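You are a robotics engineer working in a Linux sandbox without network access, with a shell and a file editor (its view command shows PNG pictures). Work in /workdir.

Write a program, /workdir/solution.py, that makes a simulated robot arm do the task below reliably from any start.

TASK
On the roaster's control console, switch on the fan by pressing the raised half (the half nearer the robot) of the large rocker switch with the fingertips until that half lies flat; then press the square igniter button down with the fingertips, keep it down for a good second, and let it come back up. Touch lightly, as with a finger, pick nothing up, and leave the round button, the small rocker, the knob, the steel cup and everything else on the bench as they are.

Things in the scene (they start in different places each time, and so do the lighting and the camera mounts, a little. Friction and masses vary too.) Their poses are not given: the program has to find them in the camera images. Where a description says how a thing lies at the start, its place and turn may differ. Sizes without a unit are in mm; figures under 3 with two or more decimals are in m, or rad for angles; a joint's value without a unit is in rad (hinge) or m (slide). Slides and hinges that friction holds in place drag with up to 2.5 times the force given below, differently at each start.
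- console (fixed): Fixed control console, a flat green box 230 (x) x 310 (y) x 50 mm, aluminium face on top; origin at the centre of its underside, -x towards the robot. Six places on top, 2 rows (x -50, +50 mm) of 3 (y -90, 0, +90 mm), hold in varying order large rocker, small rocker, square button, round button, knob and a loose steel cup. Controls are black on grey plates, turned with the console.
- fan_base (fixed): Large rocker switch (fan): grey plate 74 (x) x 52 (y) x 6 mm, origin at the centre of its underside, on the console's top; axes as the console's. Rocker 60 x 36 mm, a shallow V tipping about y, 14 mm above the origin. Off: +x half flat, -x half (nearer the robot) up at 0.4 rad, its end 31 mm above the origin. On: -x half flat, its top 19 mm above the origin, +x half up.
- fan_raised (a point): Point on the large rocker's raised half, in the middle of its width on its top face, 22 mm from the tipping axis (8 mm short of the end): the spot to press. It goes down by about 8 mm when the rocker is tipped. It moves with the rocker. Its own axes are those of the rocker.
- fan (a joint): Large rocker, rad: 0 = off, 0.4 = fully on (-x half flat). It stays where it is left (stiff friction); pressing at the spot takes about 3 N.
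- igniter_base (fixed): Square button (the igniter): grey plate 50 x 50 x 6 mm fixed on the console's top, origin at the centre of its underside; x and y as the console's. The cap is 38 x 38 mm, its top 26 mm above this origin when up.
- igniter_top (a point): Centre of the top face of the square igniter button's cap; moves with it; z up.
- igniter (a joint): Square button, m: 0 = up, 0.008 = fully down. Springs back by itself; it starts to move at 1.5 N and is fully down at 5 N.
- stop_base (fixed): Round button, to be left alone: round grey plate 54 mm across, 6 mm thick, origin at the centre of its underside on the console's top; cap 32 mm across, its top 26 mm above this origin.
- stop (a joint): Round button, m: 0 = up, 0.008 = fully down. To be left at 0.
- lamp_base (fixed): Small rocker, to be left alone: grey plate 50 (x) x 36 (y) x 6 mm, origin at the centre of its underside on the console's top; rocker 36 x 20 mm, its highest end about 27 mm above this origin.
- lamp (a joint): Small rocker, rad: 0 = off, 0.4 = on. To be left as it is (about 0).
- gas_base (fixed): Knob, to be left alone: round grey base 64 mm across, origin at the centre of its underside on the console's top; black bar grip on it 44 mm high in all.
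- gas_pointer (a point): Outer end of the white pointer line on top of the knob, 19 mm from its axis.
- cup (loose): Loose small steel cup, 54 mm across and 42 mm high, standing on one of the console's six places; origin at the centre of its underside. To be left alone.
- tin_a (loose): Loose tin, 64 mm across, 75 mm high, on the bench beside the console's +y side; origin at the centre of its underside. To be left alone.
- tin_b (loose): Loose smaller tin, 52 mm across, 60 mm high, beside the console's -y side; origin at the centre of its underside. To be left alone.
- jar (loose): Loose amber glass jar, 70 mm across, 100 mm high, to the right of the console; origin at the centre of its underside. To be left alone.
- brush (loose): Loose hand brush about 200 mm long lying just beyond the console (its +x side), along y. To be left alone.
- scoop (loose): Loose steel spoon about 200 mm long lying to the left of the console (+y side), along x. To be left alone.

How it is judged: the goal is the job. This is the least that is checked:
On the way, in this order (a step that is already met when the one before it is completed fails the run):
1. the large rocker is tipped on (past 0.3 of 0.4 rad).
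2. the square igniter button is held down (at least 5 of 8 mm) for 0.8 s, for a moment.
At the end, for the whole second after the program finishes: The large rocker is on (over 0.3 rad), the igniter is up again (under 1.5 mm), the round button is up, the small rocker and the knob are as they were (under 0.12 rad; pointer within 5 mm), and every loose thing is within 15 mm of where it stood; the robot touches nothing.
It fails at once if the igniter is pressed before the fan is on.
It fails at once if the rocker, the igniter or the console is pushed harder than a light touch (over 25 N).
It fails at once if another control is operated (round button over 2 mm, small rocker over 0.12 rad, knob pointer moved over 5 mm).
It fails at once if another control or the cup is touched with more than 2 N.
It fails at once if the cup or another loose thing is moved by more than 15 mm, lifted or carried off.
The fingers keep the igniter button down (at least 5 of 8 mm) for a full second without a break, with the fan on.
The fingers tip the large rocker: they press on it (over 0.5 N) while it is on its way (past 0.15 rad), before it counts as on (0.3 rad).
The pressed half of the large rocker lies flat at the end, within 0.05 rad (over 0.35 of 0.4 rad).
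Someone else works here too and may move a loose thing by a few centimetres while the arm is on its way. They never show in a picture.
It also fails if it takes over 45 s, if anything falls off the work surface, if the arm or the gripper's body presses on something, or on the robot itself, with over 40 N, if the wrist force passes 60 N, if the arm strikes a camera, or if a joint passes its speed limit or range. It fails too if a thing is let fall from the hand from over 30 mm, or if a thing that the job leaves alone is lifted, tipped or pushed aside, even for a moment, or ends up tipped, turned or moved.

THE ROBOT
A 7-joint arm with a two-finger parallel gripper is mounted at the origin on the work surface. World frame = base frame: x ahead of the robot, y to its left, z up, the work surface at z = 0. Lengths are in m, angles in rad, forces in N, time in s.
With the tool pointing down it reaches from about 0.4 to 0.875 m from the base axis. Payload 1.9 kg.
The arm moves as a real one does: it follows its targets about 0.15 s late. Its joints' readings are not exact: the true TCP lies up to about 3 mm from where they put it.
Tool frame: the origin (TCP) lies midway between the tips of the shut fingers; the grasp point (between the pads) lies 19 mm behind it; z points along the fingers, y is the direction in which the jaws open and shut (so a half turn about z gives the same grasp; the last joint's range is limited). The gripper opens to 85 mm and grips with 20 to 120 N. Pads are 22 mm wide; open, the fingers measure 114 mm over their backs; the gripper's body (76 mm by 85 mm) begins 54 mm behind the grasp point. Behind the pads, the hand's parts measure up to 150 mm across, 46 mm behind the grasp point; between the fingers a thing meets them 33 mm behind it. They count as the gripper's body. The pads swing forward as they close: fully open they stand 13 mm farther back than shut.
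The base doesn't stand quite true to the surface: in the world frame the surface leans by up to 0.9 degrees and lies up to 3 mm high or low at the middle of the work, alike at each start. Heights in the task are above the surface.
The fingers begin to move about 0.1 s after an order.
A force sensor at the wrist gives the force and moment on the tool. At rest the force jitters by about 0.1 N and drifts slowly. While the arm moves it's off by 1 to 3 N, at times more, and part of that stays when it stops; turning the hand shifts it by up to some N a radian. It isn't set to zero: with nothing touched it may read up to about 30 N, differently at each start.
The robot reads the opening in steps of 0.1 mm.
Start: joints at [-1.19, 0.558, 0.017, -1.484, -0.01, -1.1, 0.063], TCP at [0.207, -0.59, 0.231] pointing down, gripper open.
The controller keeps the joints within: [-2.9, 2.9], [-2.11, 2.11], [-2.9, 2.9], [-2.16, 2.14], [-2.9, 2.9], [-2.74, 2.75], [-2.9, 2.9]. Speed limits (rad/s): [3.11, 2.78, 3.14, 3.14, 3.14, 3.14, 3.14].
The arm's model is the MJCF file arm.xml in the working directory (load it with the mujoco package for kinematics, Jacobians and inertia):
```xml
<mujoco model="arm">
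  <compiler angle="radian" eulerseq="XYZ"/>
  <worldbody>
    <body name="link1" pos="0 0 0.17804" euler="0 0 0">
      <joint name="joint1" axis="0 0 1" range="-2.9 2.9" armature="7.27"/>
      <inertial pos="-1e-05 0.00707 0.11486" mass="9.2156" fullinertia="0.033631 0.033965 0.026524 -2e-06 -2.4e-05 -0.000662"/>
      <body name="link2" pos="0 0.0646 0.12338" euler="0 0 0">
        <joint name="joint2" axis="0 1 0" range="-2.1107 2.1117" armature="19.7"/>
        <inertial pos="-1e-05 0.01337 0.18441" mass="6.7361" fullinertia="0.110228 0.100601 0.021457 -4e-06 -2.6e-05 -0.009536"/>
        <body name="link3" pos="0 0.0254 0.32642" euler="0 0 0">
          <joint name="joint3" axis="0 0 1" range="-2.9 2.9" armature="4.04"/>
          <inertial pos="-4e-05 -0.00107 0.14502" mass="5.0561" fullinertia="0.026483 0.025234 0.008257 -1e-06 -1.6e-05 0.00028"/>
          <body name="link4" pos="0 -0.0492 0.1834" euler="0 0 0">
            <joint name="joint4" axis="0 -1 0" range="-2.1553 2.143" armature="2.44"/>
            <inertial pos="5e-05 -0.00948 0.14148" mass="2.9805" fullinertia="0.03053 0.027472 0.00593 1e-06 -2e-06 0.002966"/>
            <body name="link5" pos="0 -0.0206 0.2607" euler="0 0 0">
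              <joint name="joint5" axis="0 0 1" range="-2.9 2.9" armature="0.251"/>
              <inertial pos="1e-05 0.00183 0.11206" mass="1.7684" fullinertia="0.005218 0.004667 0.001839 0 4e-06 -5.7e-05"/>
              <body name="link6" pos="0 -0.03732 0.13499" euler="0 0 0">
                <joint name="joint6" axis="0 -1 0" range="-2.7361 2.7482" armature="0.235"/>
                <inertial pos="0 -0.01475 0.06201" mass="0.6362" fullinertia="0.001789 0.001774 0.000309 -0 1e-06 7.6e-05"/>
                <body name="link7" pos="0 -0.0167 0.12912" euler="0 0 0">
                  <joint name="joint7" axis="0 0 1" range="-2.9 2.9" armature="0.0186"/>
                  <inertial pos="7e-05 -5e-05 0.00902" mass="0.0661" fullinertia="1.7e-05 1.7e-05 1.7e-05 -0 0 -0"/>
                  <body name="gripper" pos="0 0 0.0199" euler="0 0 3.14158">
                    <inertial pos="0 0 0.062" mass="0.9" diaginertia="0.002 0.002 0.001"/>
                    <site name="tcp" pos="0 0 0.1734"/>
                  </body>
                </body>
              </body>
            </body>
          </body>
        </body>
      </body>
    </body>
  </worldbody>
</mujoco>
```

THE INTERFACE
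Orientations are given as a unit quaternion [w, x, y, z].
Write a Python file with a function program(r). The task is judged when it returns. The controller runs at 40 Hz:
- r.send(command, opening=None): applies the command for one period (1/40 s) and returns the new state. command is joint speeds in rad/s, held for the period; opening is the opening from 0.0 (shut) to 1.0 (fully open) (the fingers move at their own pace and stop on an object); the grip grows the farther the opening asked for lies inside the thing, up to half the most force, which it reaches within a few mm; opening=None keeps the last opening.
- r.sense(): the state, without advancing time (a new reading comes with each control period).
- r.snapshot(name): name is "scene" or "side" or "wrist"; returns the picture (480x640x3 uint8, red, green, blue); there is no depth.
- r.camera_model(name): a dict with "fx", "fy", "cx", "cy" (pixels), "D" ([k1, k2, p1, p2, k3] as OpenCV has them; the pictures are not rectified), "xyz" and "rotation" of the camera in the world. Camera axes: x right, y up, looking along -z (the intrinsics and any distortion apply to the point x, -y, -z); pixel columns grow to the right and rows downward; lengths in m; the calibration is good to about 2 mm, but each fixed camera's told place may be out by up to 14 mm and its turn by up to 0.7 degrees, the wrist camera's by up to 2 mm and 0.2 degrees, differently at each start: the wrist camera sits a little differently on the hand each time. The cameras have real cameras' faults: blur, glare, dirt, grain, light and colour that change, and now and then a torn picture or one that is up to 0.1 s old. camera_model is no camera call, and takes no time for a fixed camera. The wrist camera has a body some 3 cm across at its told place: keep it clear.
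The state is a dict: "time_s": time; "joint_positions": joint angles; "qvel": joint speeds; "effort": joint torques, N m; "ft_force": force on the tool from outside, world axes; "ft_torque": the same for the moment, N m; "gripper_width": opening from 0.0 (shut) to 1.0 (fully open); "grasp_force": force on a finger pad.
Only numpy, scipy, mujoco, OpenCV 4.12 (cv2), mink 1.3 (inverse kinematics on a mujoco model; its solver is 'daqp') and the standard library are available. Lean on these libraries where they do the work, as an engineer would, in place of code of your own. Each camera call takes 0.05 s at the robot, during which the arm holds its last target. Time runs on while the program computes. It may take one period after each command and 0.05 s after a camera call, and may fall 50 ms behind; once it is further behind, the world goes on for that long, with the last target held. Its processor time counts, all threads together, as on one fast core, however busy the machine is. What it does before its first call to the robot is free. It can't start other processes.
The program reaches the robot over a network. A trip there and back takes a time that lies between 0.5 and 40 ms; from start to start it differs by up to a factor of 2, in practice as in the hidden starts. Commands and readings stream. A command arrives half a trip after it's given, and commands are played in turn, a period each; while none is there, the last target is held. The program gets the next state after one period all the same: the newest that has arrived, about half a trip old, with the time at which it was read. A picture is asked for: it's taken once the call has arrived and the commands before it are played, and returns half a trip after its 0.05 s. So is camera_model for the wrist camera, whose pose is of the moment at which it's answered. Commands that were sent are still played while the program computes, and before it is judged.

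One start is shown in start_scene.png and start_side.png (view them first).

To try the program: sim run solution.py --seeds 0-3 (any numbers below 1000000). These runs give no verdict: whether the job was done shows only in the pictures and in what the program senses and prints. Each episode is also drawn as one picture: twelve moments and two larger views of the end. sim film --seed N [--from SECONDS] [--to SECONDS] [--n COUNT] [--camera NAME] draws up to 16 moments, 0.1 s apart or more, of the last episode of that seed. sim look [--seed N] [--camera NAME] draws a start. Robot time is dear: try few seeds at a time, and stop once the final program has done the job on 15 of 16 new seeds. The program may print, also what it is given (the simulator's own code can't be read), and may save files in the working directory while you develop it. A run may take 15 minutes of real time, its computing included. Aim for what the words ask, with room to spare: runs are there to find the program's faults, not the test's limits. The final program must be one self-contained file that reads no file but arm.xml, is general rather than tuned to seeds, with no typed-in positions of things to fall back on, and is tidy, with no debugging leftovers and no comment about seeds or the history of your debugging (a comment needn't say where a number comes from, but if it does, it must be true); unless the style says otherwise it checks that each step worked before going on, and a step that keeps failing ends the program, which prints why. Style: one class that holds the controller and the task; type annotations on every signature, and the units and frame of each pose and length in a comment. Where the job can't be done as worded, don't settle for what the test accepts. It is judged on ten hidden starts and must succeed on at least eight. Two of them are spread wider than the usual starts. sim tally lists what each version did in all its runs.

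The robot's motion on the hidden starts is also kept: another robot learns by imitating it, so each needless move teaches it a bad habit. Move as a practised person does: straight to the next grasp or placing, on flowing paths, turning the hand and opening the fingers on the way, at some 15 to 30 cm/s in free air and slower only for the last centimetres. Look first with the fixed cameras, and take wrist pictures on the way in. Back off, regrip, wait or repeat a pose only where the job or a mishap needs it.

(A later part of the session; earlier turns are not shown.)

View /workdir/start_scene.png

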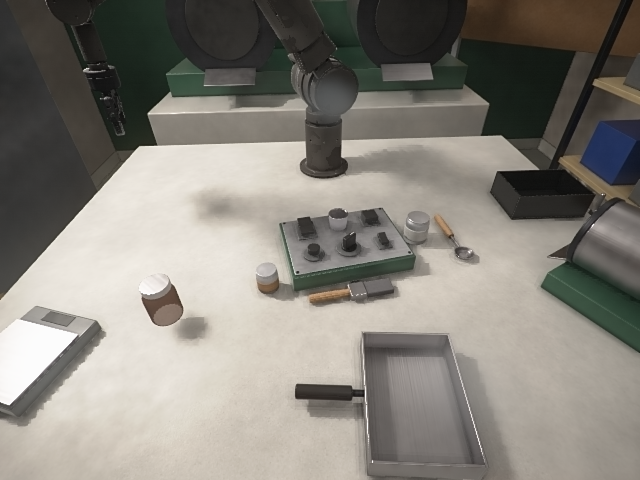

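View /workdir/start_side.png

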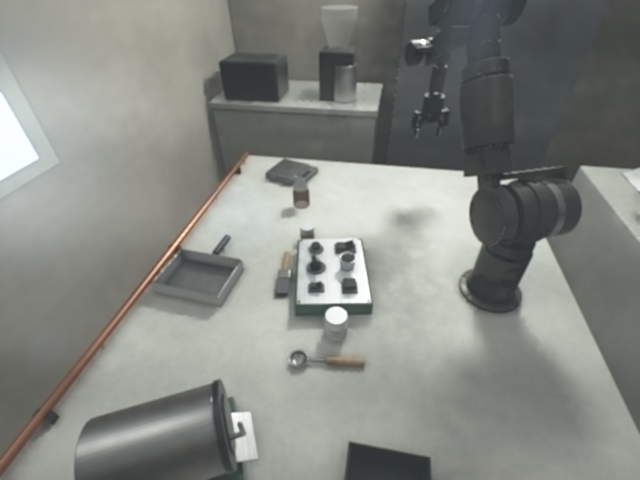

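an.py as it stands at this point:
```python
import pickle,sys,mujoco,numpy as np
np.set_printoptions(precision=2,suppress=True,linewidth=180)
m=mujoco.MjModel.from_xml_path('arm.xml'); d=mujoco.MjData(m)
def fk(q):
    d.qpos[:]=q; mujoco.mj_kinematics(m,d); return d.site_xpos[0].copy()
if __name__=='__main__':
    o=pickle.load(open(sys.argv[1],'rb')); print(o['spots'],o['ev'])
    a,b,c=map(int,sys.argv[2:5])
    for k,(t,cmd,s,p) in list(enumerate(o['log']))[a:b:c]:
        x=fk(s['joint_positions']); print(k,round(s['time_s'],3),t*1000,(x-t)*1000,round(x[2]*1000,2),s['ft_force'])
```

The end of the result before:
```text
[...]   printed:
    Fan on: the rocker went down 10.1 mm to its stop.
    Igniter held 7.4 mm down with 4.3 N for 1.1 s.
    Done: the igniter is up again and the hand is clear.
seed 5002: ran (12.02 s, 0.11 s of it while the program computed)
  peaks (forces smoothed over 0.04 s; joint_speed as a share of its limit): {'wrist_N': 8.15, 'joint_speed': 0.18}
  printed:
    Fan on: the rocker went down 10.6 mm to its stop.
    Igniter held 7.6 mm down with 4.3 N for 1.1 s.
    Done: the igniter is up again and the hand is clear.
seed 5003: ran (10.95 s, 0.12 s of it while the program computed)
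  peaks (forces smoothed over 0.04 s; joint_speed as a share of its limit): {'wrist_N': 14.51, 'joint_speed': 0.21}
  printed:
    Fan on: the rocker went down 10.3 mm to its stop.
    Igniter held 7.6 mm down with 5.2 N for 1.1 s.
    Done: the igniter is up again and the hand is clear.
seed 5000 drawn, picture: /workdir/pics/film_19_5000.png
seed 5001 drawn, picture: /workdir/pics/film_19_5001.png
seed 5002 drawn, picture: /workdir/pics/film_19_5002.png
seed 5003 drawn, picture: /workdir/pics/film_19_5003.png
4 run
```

```bash
cd /workdir; sim run solution.py --seeds 5004-5009 | grep -v drawn
```

```text
seed 5004: ran (11.89 s, 0.11 s of it while the program computed)
  peaks (forces smoothed over 0.04 s; joint_speed as a share of its limit): {'wrist_N': 13.3, 'joint_speed': 0.21}
  printed:
    Fan on: the rocker went down 10.1 mm to its stop.
    Igniter held 7.4 mm down with 4.3 N for 1.1 s.
    Done: the igniter is up again and the hand is clear.
seed 5005: ran (15.77 s, 0.11 s of it while the program computed)
  peaks (forces smoothed over 0.04 s; joint_speed as a share of its limit): {'wrist_N': 15.2, 'joint_speed': 0.21}
  printed:
    Fan on: the rocker went down 11.4 mm to its stop.
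    Igniter held 7.4 mm down with 5.1 N for 1.1 s.
    Done: the igniter is up again and the hand is clear.
seed 5006: ran (11.82 s, 0.13 s of it while the program computed)
  peaks (forces smoothed over 0.04 s; joint_speed as a share of its limit): {'wrist_N': 13.25, 'joint_speed': 0.21}
  printed:
    Fan on: the rocker went down 10.9 mm to its stop.
    Igniter held 7.6 mm down with 4.8 N for 1.1 s.
    Done: the igniter is up again and the hand is clear.
seed 5007: ran (5.03 s, 0.1 s of it while the program computed)
  peaks (forces smoothed over 0.04 s; joint_speed as a share of its limit): {'wrist_N': 1.01, 'joint_speed': 0.17}
  printed:
    Stopped: the wrist pictures do not confirm where the rocker and the igniter are.
seed 5008: ran (12.23 s, 0.1 s of it while the program computed)
  peaks (forces smoothed over 0.04 s; joint_speed as a share of its limit): {'wrist_N': 15.46, 'joint_speed': 0.21}
  printed:
    Fan on: the rocker went down 11.0 mm to its stop.
    Igniter held 7.9 mm down with 5.0 N for 1.1 s.
    Done: the igniter is up again and the hand is clear.
seed 5009: ran (12.87 s, 0.11 s of it while the program computed)
  peaks (forces smoothed over 0.04 s; joint_speed as a share of its limit): {'wrist_N': 9.83, 'joint_speed': 0.18}
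  printed:
    Fan on: the rocker went down 11.0 mm to its stop.
    Igniter held 7.5 mm down with 4.6 N for 1.1 s.
    Done: the igniter is up again and the hand is clear.
6 run
```

```bash
cd /workdir; python mkdev.py; sim run dev.py --seeds 5005,5007
```

```text
seed 5005: ran (12.54 s, 0.16 s of it while the program computed)
  peaks (forces smoothed over 0.04 s; joint_speed as a share of its limit): {'wrist_N': 15.72, 'joint_speed': 0.21}
  printed:
      fit 0.023 [0.4921 0.0606 0.0592 0.0019] 0.39
      fit 0.024 [0.4995 0.0954 0.0687 0.0019] 0.3
    survey None cpu 0.209 t 0.27 z 230.4 [0.4958 0.078  0.05   0.0019] [2 1 5 4 3 0] 2.22 0
      fit 0.024 [0.49   0.0733 0.0527 0.0131] 0.57
    glance True cpu 0.031 t 2.82 z 206.12 [0.4904 0.0771 0.0521 0.0121] [2 1 5 4 3 0] 2.22 100
      fit 0.024 [0.4919 0.0759 0.0517 0.0065] 0.63
    glance True cpu 0.034 t 3.77 z 144.65 [0.4916 0.0759 0.052  0.0084] [2 1 5 4 3 0] 3.97 136
    feel 0.08018579576222051 cpu 0.033 t 4.84 z 79.94 179
    sink True cpu 0.111 t 6.62 z 69.02 250
    Fan on: the rocker went down 11.2 mm to its stop.
    tip_rocker True cpu 0.145 t 6.62 z 69.02 [0.4916 0.0759 0.05   0.0084] [2 1 5 4 3 0] 5.28 250
    feel 0.07580634068658432 cpu 0.04 t 8.49 z 74.09 325
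    sink False cpu 0.055 t 9.32 z 68.74 358
    Igniter held 7.5 mm down with 4.8 N for 1.1 s.
    hold_igniter True cpu 0.166 t 10.42 z 68.32 402
    let_go True cpu 0.046 t 11.24 z 109.83 435
    Done: the igniter is up again and the hand is clear.
    data/r_015.pkl
seed 5007: ran (5.08 s, 0.15 s of it while the program computed)
  peaks (forces smoothed over 0.04 s; joint_speed as a share of its limit): {'wrist_N': 1.01, 'joint_speed': 0.17}
  printed:
      fit 0.024 [ 0.5614 -0.0396  0.0602 -0.0473] 0.34
      fit 0.024 [ 0.5751 -0.0544  0.0428 -0.0511] 0.33
    survey None cpu 0.198 t 0.26 z 230.43 [ 0.5682 -0.047   0.05   -0.0492] [5 1 0 4 3 2] 1.82 0
      fit 0.021 [ 0.5625 -0.0401  0.0545 -0.0398] 0.43
    glance True cpu 0.031 t 2.58 z 207.98 [ 0.562  -0.0414  0.0538 -0.0407] [5 1 0 4 3 2] 1.82 91
      fit 0.024 [ 0.5659 -0.0389  0.0499 -0.0407] 0.17
    glance False cpu 0.03 t 3.52 z 144.39 [ 0.562  -0.0414  0.0538 -0.0407] [5 1 0 4 3 2] 2.28 126
      fit 0.023 [ 0.5656 -0.0379  0.0496 -0.0444] 0.2
    glance False cpu 0.03 t 3.57 z 136.55 [ 0.562  -0.0414  0.0538 -0.0407] [5 1 0 4 3 2] 2.28 126
      fit 0.026 [ 0.5656 -0.0378  0.0491 -0.0463] 0.22
    glance False cpu 0.037 t 3.62 z 129.59 [ 0.562  -0.0414  0.0538 -0.0407] [5 1 0 4 3 2] 2.28 126
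      fit 0.029 [ 0.5657 -0.0379  0.05   -0.0463] 0.18
    glance False cpu 0.036 t 3.67 z 125.51 [ 0.562  -0.0414  0.0538 -0.0407] [5 1 0 4 3 2] 2.28 126
      fit 0.027 [ 0.5658 -0.0383  0.051  -0.0444] 0.15
    glance False cpu 0.036 t 3.73 z 123.24 [ 0.562  -0.0414  0.0538 -0.0407] [5 1 0 4 3 2] 2.28 126
      fit 0.029 [ 0.5655 -0.0376  0.0497 -0.0482] 0.17
    glance False cpu 0.036 t 3.78 z 122.36 [ 0.562  -0.0414  0.0538 -0.0407] [5 1 0 4 3 2] 2.28 126
    Stopped: the wrist pictures do not confirm where the rocker and the igniter are.
    data/r_014.pkl
seed 5005 drawn, picture: /workdir/pics/film_27_5005.png
seed 5007 drawn, picture: /workdir/pics/film_27_5007.png
2 run
```

```bash
cd /workdir; python an.py data/r_015.pkl 168 252 2;python an.py data/r_015.pkl 300 350 1; python -c "
import pickle,cv2,numpy as np
o=pickle.load(open('data/r_014.pkl','rb')); P=[p[1] for p in o['pics'][2:]]
cv2.imwrite('/tmp/m.png',np.vstack([np.hstack(P[:2]),cv2.resize(P[1][60:300,200:520],(1280,960))[:700]])[...,::-1])"; sim tally
```

View /tmp/m.png

View /workdir/pics/film_20_5005.png

```bash
cd /workdir; ls pics | grep 5005
```

```text
[array([0.42, 0.17, 0.07]), array([0.44, 0.08, 0.07])] [('survey', 0), ('glance', 100), ('glance', 136), ('feel', 179), ('sink', 250), ('tip_rocker', 250), ('feel', 325), ('sink', 358), ('hold_igniter', 402), ('let_go', 435)]
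168 4.592 [417.85 165.25  81.46] [0.77 0.25 3.8 ] 85.26 [-3.33 -7.33  6.88]
170 4.642 [417.85 165.25  80.46] [0.72 0.26 3.69] 84.15 [-3.5  -7.77  6.75]
172 4.692 [417.85 165.25  79.46] [0.65 0.21 3.57] 83.03 [-3.82 -7.98  6.64]
174 4.742 [417.85 165.25  78.46] [0.65 0.19 3.53] 81.99 [-3.4  -7.79  6.66]
176 4.792 [417.85 165.25  77.46] [0.61 0.19 3.49] 80.95 [-3.34 -7.69  7.11]
178 4.842 [417.85 165.25  76.46] [0.62 0.19 3.48] 79.94 [-3.75 -7.02 12.43]
180 4.892 [417.55 165.25  75.46] [0.55 0.13 3.53] 78.99 [-7.04 -6.16 14.66]
182 4.942 [417.25 165.25  74.46] [0.35 0.13 3.51] 77.97 [-8.43 -6.11 14.95]
184 4.992 [416.96 165.25  73.5 ] [0.17 0.15 3.46] 76.96 [-9.33 -6.18 15.23]
186 5.042 [416.75 165.24  72.79] [-0.12  0.16  3.1 ] 75.89 [-9.9  -5.94 14.76]
188 5.092 [416.6  165.24  72.3 ] [-0.37  0.15  2.61] 74.91 [-10.04  -5.82  14.53]
190 5.142 [416.5  165.24  71.96] [-0.62  0.18  2.06] 74.02 [-9.99 -5.71 14.43]
192 5.192 [416.43 165.24  71.72] [-0.79  0.18  1.6 ] 73.32 [-10.18  -5.74  14.  ]
194 5.242 [416.38 165.24  71.56] [-0.94  0.17  1.22] 72.77 [-10.16  -5.48  13.67]
196 5.292 [416.34 165.24  71.43] [-1.    0.19  0.98] 72.42 [-9.88 -5.52 13.6 ]
198 5.342 [416.3  165.24  71.31] [-1.05  0.17  0.86] 72.17 [-9.95 -5.61 13.55]
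200 5.392 [416.27 165.24  71.18] [-1.07  0.19  0.77] 71.96 [-10.02  -5.73  13.43]
202 5.442 [416.23 165.24  71.06] [-1.09  0.16  0.77] 71.83 [-9.9  -5.6  13.54]
204 5.492 [416.19 165.24  70.93] [-1.09  0.19  0.76] 71.7 [-9.99 -5.57 13.29]
206 5.542 [416.15 165.24  70.81] [-1.08  0.19  0.78] 71.59 [-10.21  -5.43  13.25]
208 5.592 [416.12 165.24  70.68] [-1.07  0.21  0.77] 71.45 [-10.22  -5.44  13.27]
210 5.642 [416.08 165.24  70.56] [-1.07  0.21  0.8 ] 71.36 [-10.04  -5.52  13.12]
212 5.692 [416.04 165.24  70.43] [-1.06  0.22  0.77] 71.2 [-10.16  -5.65  13.25]
214 5.742 [416.   165.24  70.31] [-1.04  0.21  0.8 ] 71.11 [-10.14  -5.44  13.17]
216 5.792 [415.97 165.24  70.18] [-1.07  0.21  0.78] 70.97 [-10.24  -5.48  13.18]
218 5.842 [415.93 165.24  70.06] [-1.07  0.19  0.76] 70.82 [-10.25  -5.4   13.02]
220 5.892 [415.89 165.24  69.93] [-1.08  0.2   0.75] 70.69 [-10.23  -5.53  12.84]
222 5.942 [415.85 165.24  69.81] [-1.09  0.2   0.76] 70.57 [-10.35  -5.58  13.07]
224 5.992 [415.82 165.24  69.68] [-1.01  0.21  0.78] 70.46 [-10.11  -5.52  12.89]
226 6.042 [415.78 165.24  69.56] [-1.07  0.19  0.76] 70.32 [-10.11  -5.61  12.87]
228 6.092 [415.74 165.24  69.43] [-1.01  0.22  0.77] 70.21 [-10.22  -5.46  12.87]
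230 6.142 [415.7  165.24  69.31] [-1.03  0.24  0.78] 70.09 [-10.09  -5.63  12.77]
232 6.192 [415.67 165.24  69.18] [-0.99  0.24  0.78] 69.97 [-10.27  -5.63  12.85]
234 6.242 [415.63 165.23  69.06] [-1.02  0.24  0.76] 69.82 [-10.    -5.46  12.83]
236 6.292 [415.59 165.23  68.93] [-1.    0.23  0.77] 69.71 [-10.08  -5.38  12.91]
238 6.342 [415.55 165.23  68.81] [-1.    0.24  0.78] 69.59 [-10.08  -5.5   13.03]
240 6.392 [415.52 165.23  68.68] [-1.02  0.25  0.77] 69.45 [-10.31  -5.5   13.09]
242 6.442 [415.48 165.23  68.56] [-1.01  0.25  0.8 ] 69.36 [-10.38  -5.4   13.49]
244 6.492 [415.44 165.23  68.43] [-0.97  0.28  0.81] 69.24 [-10.15  -5.47  14.15]
246 6.542 [415.4  165.23  68.31] [-0.96  0.26  0.83] 69.14 [-10.31  -5.39  14.74]
248 6.592 [415.37 165.23  68.18] [-0.92  0.27  0.87] 69.05 [-10.61  -5.39  16.48]
250 6.642 [415.35 165.23  70.  ] [-0.94  0.25 -1.02] 68.98 [-11.07  -5.33  20.18]
[array([0.42, 0.17, 0.07]), array([0.44, 0.08, 0.07])] [('survey', 0), ('glance', 100), ('glance', 136), ('feel', 179), ('sink', 250), ('tip_rocker', 250), ('feel', 325), ('sink', 358), ('hold_igniter', 402), ('let_go', 435)]
300 7.892 [441.62  75.44  82.52] [2.65 0.9  4.05] 86.57 [-3.6  -7.6   6.77]
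301 7.917 [441.62  75.44  82.02] [2.36 0.8  4.07] 86.09 [-3.26 -7.39  6.86]
302 7.942 [441.62  75.44  81.52] [2.13 0.67 4.1 ] 85.62 [-3.28 -7.69  6.93]
303 7.967 [441.62  75.44  81.02] [1.98 0.59 4.15] 85.16 [-3.15 -7.49  6.94]
304 7.992 [441.62  75.44  80.52] [1.87 0.48 4.21] 84.72 [-3.11 -7.38  6.85]
305 8.017 [441.62  75.44  80.02] [1.76 0.43 4.22] 84.24 [-2.94 -7.45  6.96]
306 8.042 [441.62  75.44  79.52] [1.67 0.37 4.23] 83.75 [-2.98 -7.48  7.02]
307 8.067 [441.62  75.44  79.02] [1.56 0.26 4.21] 83.23 [-2.63 -8.    7.33]
308 8.092 [441.62  75.44  78.52] [1.54 0.21 4.18] 82.7 [-2.97 -8.08  7.05]
309 8.117 [441.62  75.44  78.02] [1.38 0.17 4.11] 82.13 [-3.18 -8.35  6.78]
310 8.142 [441.62  75.44  77.52] [1.35 0.07 4.05] 81.57 [-3.22 -7.95  6.82]
311 8.167 [441.62  75.44  77.02] [1.24 0.04 3.99] 81.01 [-3.22 -7.64  6.82]
312 8.192 [441.62  75.44  76.52] [ 1.13 -0.03  3.9 ] 80.42 [-3.19 -7.24  6.43]
313 8.217 [441.62  75.44  76.02] [ 1.05 -0.07  3.83] 79.84 [-3.   -7.53  6.52]
314 8.242 [441.62  75.44  75.52] [ 1.01 -0.13  3.77] 79.28 [-3.21 -7.42  6.99]
315 8.267 [441.62  75.44  75.02] [ 0.95 -0.16  3.71] 78.73 [-3.18 -7.38  6.83]
316 8.292 [441.62  75.44  74.52] [ 0.87 -0.18  3.66] 78.18 [-3.5  -7.74  6.3 ]
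317 8.317 [441.62  75.44  74.02] [ 0.85 -0.23  3.62] 77.64 [-3.47 -7.49  6.72]
318 8.342 [441.62  75.44  73.52] [ 0.8  -0.25  3.58] 77.09 [-3.18 -7.77  6.39]
319 8.367 [441.62  75.44  73.02] [ 0.78 -0.28  3.55] 76.56 [-2.91 -7.84  6.48]
320 8.392 [441.62  75.44  72.52] [ 0.72 -0.28  3.54] 76.05 [-3.15 -7.63  6.06]
321 8.417 [441.62  75.44  72.02] [ 0.74 -0.29  3.54] 75.56 [-3.04 -7.57  7.32]
322 8.442 [441.62  75.44  71.52] [ 0.75 -0.29  3.53] 75.05 [-3.12 -7.26  7.92]
323 8.467 [441.62  75.44  71.02] [ 0.76 -0.31  3.55] 74.57 [-3.59 -7.49  8.39]
324 8.492 [441.62  75.44  70.52] [ 0.78 -0.3   3.57] 74.09 [-3.79 -7.39  9.1 ]
325 8.517 [441.62  75.44  70.23] [ 0.76 -0.32  3.35] 73.58 [-3.88 -7.21  9.23]
326 8.542 [441.62  75.44  69.99] [ 0.77 -0.28  3.1 ] 73.09 [-3.67 -7.11  9.22]
327 8.567 [441.62  75.44  69.8 ] [ 0.78 -0.3   2.81] 72.61 [-3.72 -7.08  9.68]
328 8.592 [441.62  75.44  69.63] [ 0.79 -0.3   2.53] 72.16 [-3.42 -6.96  9.7 ]
329 8.617 [441.62  75.44  69.49] [ 0.78 -0.3   2.25] 71.75 [-3.23 -6.79  9.9 ]
330 8.642 [441.62  75.44  69.38] [ 0.77 -0.3   1.99] 71.37 [-3.23 -6.46  9.96]
331 8.667 [441.62  75.44  69.28] [ 0.78 -0.27  1.76] 71.04 [-3.01 -6.28  9.94]
332 8.692 [441.62  75.44  69.2 ] [ 0.77 -0.27  1.57] 70.77 [-3.23 -6.29 10.01]
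333 8.717 [441.62  75.44  69.14] [ 0.79 -0.28  1.44] 70.57 [-3.36 -6.37 10.06]
334 8.742 [441.62  75.44  69.08] [ 0.77 -0.27  1.32] 70.39 [-3.16 -6.6  10.26]
335 8.767 [441.62  75.44  69.01] [ 0.81 -0.28  1.26] 70.27 [-2.95 -6.39 10.19]
336 8.792 [441.62  75.44  68.95] [ 0.78 -0.28  1.18] 70.13 [-2.99 -6.34 10.37]
337 8.817 [441.62  75.44  68.89] [ 0.79 -0.28  1.18] 70.07 [-2.98 -6.5  10.35]
338 8.842 [441.62  75.44  68.83] [ 0.79 -0.24  1.18] 70.0 [-3.03 -6.36 10.44]
339 8.867 [441.62  75.44  68.76] [ 0.79 -0.27  1.17] 69.93 [-3.13 -6.46 10.4 ]
340 8.892 [441.62  75.44  68.7 ] [ 0.8  -0.27  1.17] 69.87 [-3.03 -6.55 10.53]
341 8.917 [441.62  75.44  68.64] [ 0.81 -0.29  1.19] 69.83 [-2.97 -6.42 10.55]
342 8.942 [441.62  75.44  68.58] [ 0.79 -0.28  1.2 ] 69.78 [-3.04 -6.54 10.54]
343 8.967 [441.62  75.44  68.51] [ 0.8  -0.28  1.19] 69.7 [-2.95 -6.45 10.41]
344 8.992 [441.62  75.44  68.45] [ 0.79 -0.28  1.19] 69.64 [-2.97 -6.27 10.4 ]
345 9.017 [441.62  75.44  68.39] [ 0.78 -0.28  1.2 ] 69.59 [-3.11 -6.24 10.52]
346 9.042 [441.62  75.44  68.33] [ 0.8  -0.29  1.19] 69.52 [-2.9  -6.11 10.62]
347 9.067 [441.62  75.44  68.26] [ 0.8  -0.28  1.18] 69.44 [-2.8  -6.24 10.73]
348 9.092 [441.62  75.44  68.2 ] [ 0.79 -0.28  1.17] 69.37 [-2.81 -6.25 10.75]
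349 9.117 [441.62  75.44  68.14] [ 0.78 -0.29  1.16] 69.3 [-2.64 -5.98 10.89]
version 1, probe0.py: 1 runs, on seeds 1; peak wrist force 0 N, highest fall 0 mm, largest shift of a thing to be left alone 0 mm
version 2, probe1.py: 4 runs, on seeds 0-3; peak wrist force 1 N, highest fall 0 mm, largest shift of a thing to be left alone 0 mm
version 3, dev.py: 1 runs, on seeds 2; peak wrist force 56 N, highest fall 0 mm, largest shift of a thing to be left alone 0 mm
version 4, dev.py: 3 runs, on seeds 1-3; peak wrist force 14 N, highest fall 0 mm, largest shift of a thing to be left alone 0 mm
version 5, dev.py: 4 runs, on seeds 112,114,127-128; peak wrist force 13 N, highest fall 0 mm, largest shift of a thing to be left alone 0 mm
version 6, dev.py: 1 runs, on seeds 116; peak wrist force 10 N, highest fall 0 mm, largest shift of a thing to be left alone 0 mm
version 7, fault.py: 1 runs, on seeds 104; peak wrist force 16 N, highest fall 0 mm, largest shift of a thing to be left alone 0 mm
version 8, solution.py as it stands: 10 runs, on seeds 5000-5009; peak wrist force 16 N, highest fall 0 mm, largest shift of a thing to be left alone 0 mm
version 9, dev.py: 2 runs, on seeds 5005,5007; peak wrist force 16 N, highest fall 0 mm, largest shift of a thing to be left alone 0 mm
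```

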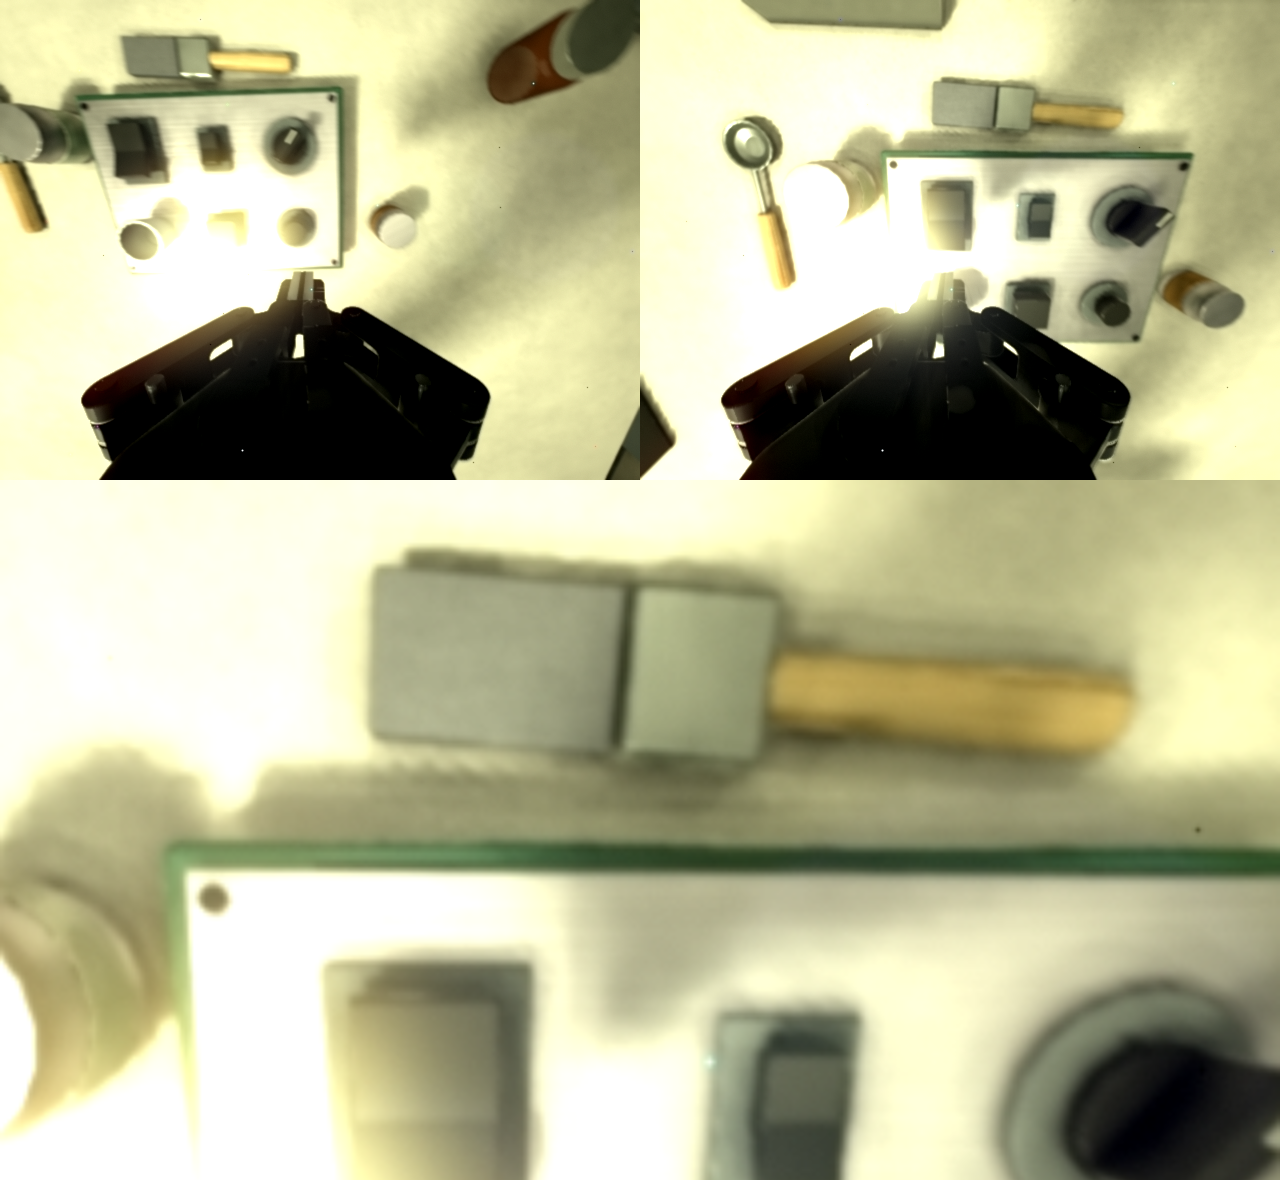

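```text
The path /workdir/pics/film_20_5005.png does not exist. Please provide a valid path.
```

```text
film_25_5005.png
film_27_5005.png
```

View /workdir/pics/film_25_5005.png

```bash
cd /workdir; cat > t10.py <<'E'
import pickle,glob,numpy as np
from an import fk
np.set_printoptions(precision=2,suppress=True,linewidth=200)
for f in sorted(glob.glob('data/r_*'))[1:]:
    o=pickle.load(open(f,'rb')); F=np.array([l[2]['ft_force'][2] for l in o['log']]); Z=np.array([fk(l[2]['joint_positions'])[2] for l in o['log']])*1e3
    for n,k in o['ev']:
        if n=='feel':
            ks=np.arange(k-34,k-4); st=np.array([F[i-2:i+1].min()-np.median(F[i-9:i-2]) for i in ks])
            print(f[-7:],'maxstep %.2f at %.1f above'%(st.max(),Z[ks[st.argmax()]]-Z[k]),'std %.2f'%F[ks[10:]].std(),F[k-7:k+8]-np.median(F[k-14:k-4]))
E
python t10.py
```

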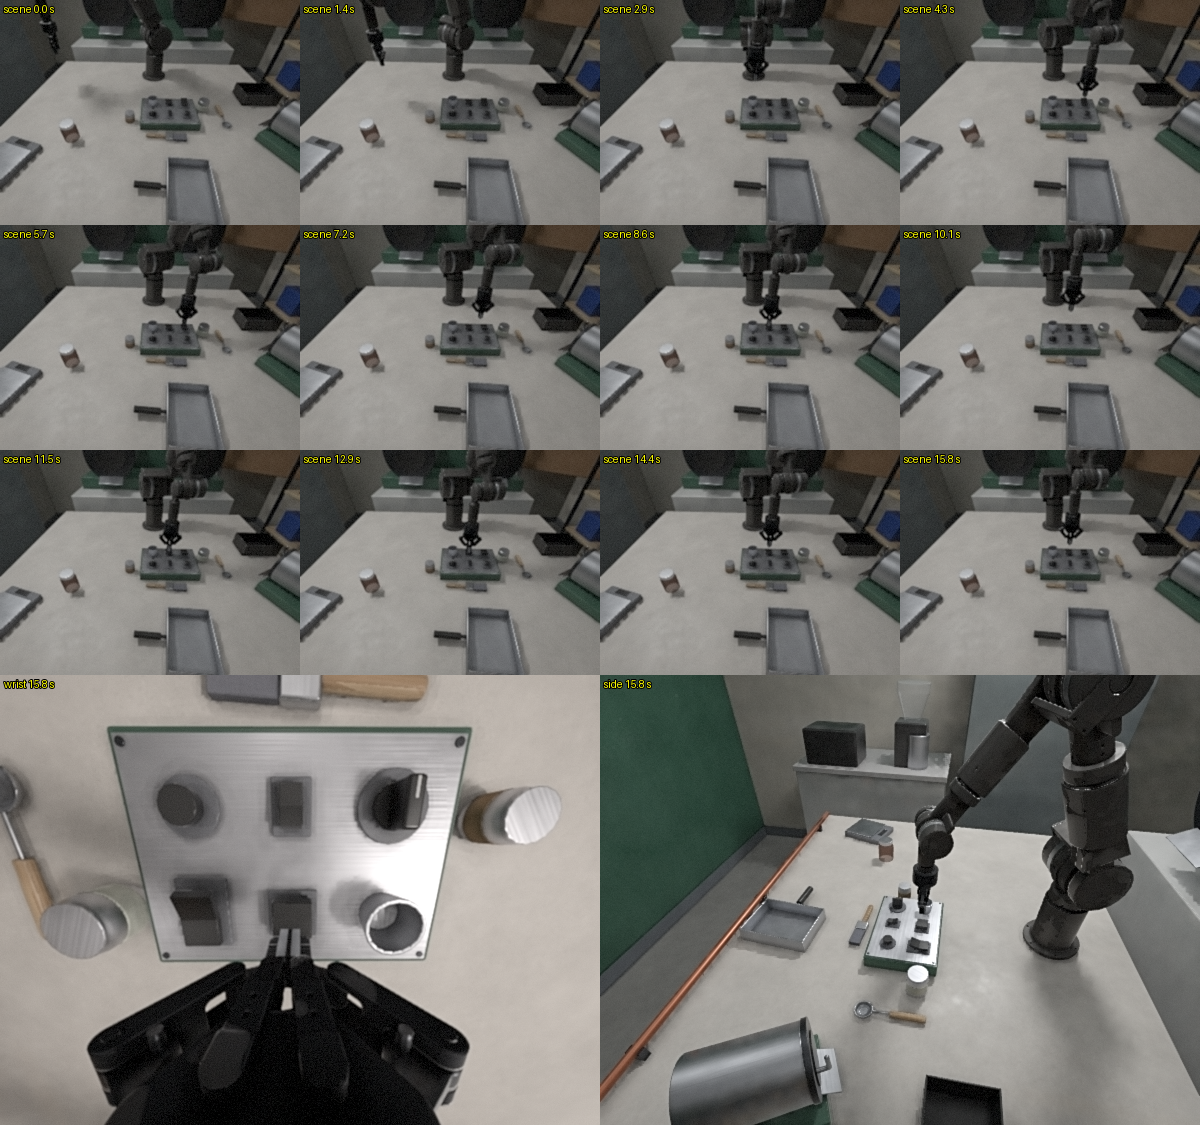

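```text
005.pkl maxstep 0.62 at 14.0 above std 0.19 [-0.07 -0.28 -0.39 -0.52  1.85  6.59  6.68  7.4   7.47  7.59  7.71  7.63  7.44  7.19  7.06]
005.pkl maxstep 0.20 at 6.0 above std 0.26 [-0.45 -0.24 -0.21 -0.5   1.46  1.65  1.99  2.28  2.51  2.71  3.08  3.36  3.57  3.49  3.78]
006.pkl maxstep 0.37 at 17.5 above std 0.17 [-0.24  0.15  0.19  0.1   4.85  5.37  5.46  6.19  6.06  6.16  6.01  5.74  5.86  5.66  5.33]
006.pkl maxstep 0.71 at 14.0 above std 0.20 [-0.22  0.44  0.03  0.53  1.03  1.17  1.79  1.92  2.24  2.25  2.4   2.75  2.85  2.86  3.08]
007.pkl maxstep 0.20 at 3.0 above std 0.18 [ 0.25  0.18 -0.11 -0.08  4.1   5.19  4.73  5.51  5.77  5.91  5.62  4.9   4.4   4.18  4.07]
007.pkl maxstep 0.36 at 16.4 above std 0.16 [ 0.27 -0.07 -0.05  0.1   1.55  1.75  2.03  2.68  2.63  2.79  3.    3.    3.32  3.26  3.44]
008.pkl maxstep 0.67 at 9.5 above std 0.28 [-0.15  0.39  0.16  0.15  4.1   4.97  4.45  5.08  5.1   5.45  5.54  5.54  5.57  4.81  4.42]
008.pkl maxstep 0.36 at 10.0 above std 0.25 [-0.14 -0.1  -0.01 -0.24  0.99  1.55  1.7   2.31  2.49  2.42  2.58  2.72  3.22  3.28  3.34]
009.pkl maxstep 0.41 at 17.7 above std 0.24 [-0.17 -0.03 -0.24  0.49  6.57  6.72  6.51  6.32  6.39  6.59  6.79  6.64  6.68  5.99  5.76]
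009.pkl maxstep 0.42 at 12.9 above std 0.33 [-0.19 -0.53  0.   -0.13  1.69  2.    2.48  2.88  3.19  3.61  3.58  3.88  3.82  4.    3.87]
010.pkl maxstep 0.48 at 12.0 above std 0.23 [-0.03 -0.25 -0.21 -0.49  4.54  5.08  4.76  5.79  6.01  6.16  5.97  6.25  6.12  6.06  5.98]
010.pkl maxstep 0.25 at 11.6 above std 0.20 [ 0.13  0.    0.02 -0.24  1.16  1.22  1.46  1.59  2.17  2.31  2.62  2.88  3.04  3.12  3.  ]
011.pkl maxstep 0.68 at 16.7 above std 0.25 [-0.17 -0.27 -0.27  0.42  5.28  6.24  6.63  6.99  7.24  7.01  6.96  6.8   6.08  5.94  5.26]
011.pkl maxstep 0.58 at 20.2 above std 0.26 [0.55 0.77 0.68 0.1  1.52 1.78 2.   2.24 2.28 2.69 2.7  2.86 2.99 3.19 3.5 ]
012.pkl maxstep 0.13 at 11.4 above std 0.14 [ 0.05 -0.    0.22  0.17  0.12  0.8   3.97  4.17  4.67  4.68  5.1   5.    4.16  4.12  4.02]
012.pkl maxstep 0.41 at 9.0 above std 0.18 [0.01 0.17 0.06 0.07 1.77 2.19 2.53 2.92 3.11 2.93 3.   3.29 3.59 3.74 3.83]
013.pkl maxstep 0.90 at 13.9 above std 0.16 [-0.13 -0.02  0.13  0.24  0.27  2.3   7.63  7.79  8.05  8.24  8.28  8.48  8.41  8.73  8.7 ]
013.pkl maxstep 0.62 at 4.7 above std 0.31 [ 0.15 -0.31 -0.24 -0.51  1.36  1.69  1.49  1.65  1.65  1.94  2.09  2.51  2.73  2.91  2.92]
013.pkl maxstep 0.29 at 12.1 above std 0.21 [-0.11 -0.22  0.3   0.13  1.61  1.61  1.95  2.16  2.6   2.39  2.45  2.6   2.85  2.98  2.87]
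015.pkl maxstep 0.62 at 25.3 above std 0.21 [-0.14 -0.18 -0.11  0.18  0.33  0.54  5.65  8.4   7.88  8.53  8.18  8.    8.45  8.33  7.98]
015.pkl maxstep 0.94 at 12.0 above std 0.29 [-0.11 -0.02 -0.44  0.82  1.42  1.89  2.6   2.73  2.71  3.17  3.2   3.4   3.46  3.44  3.5 ]
```

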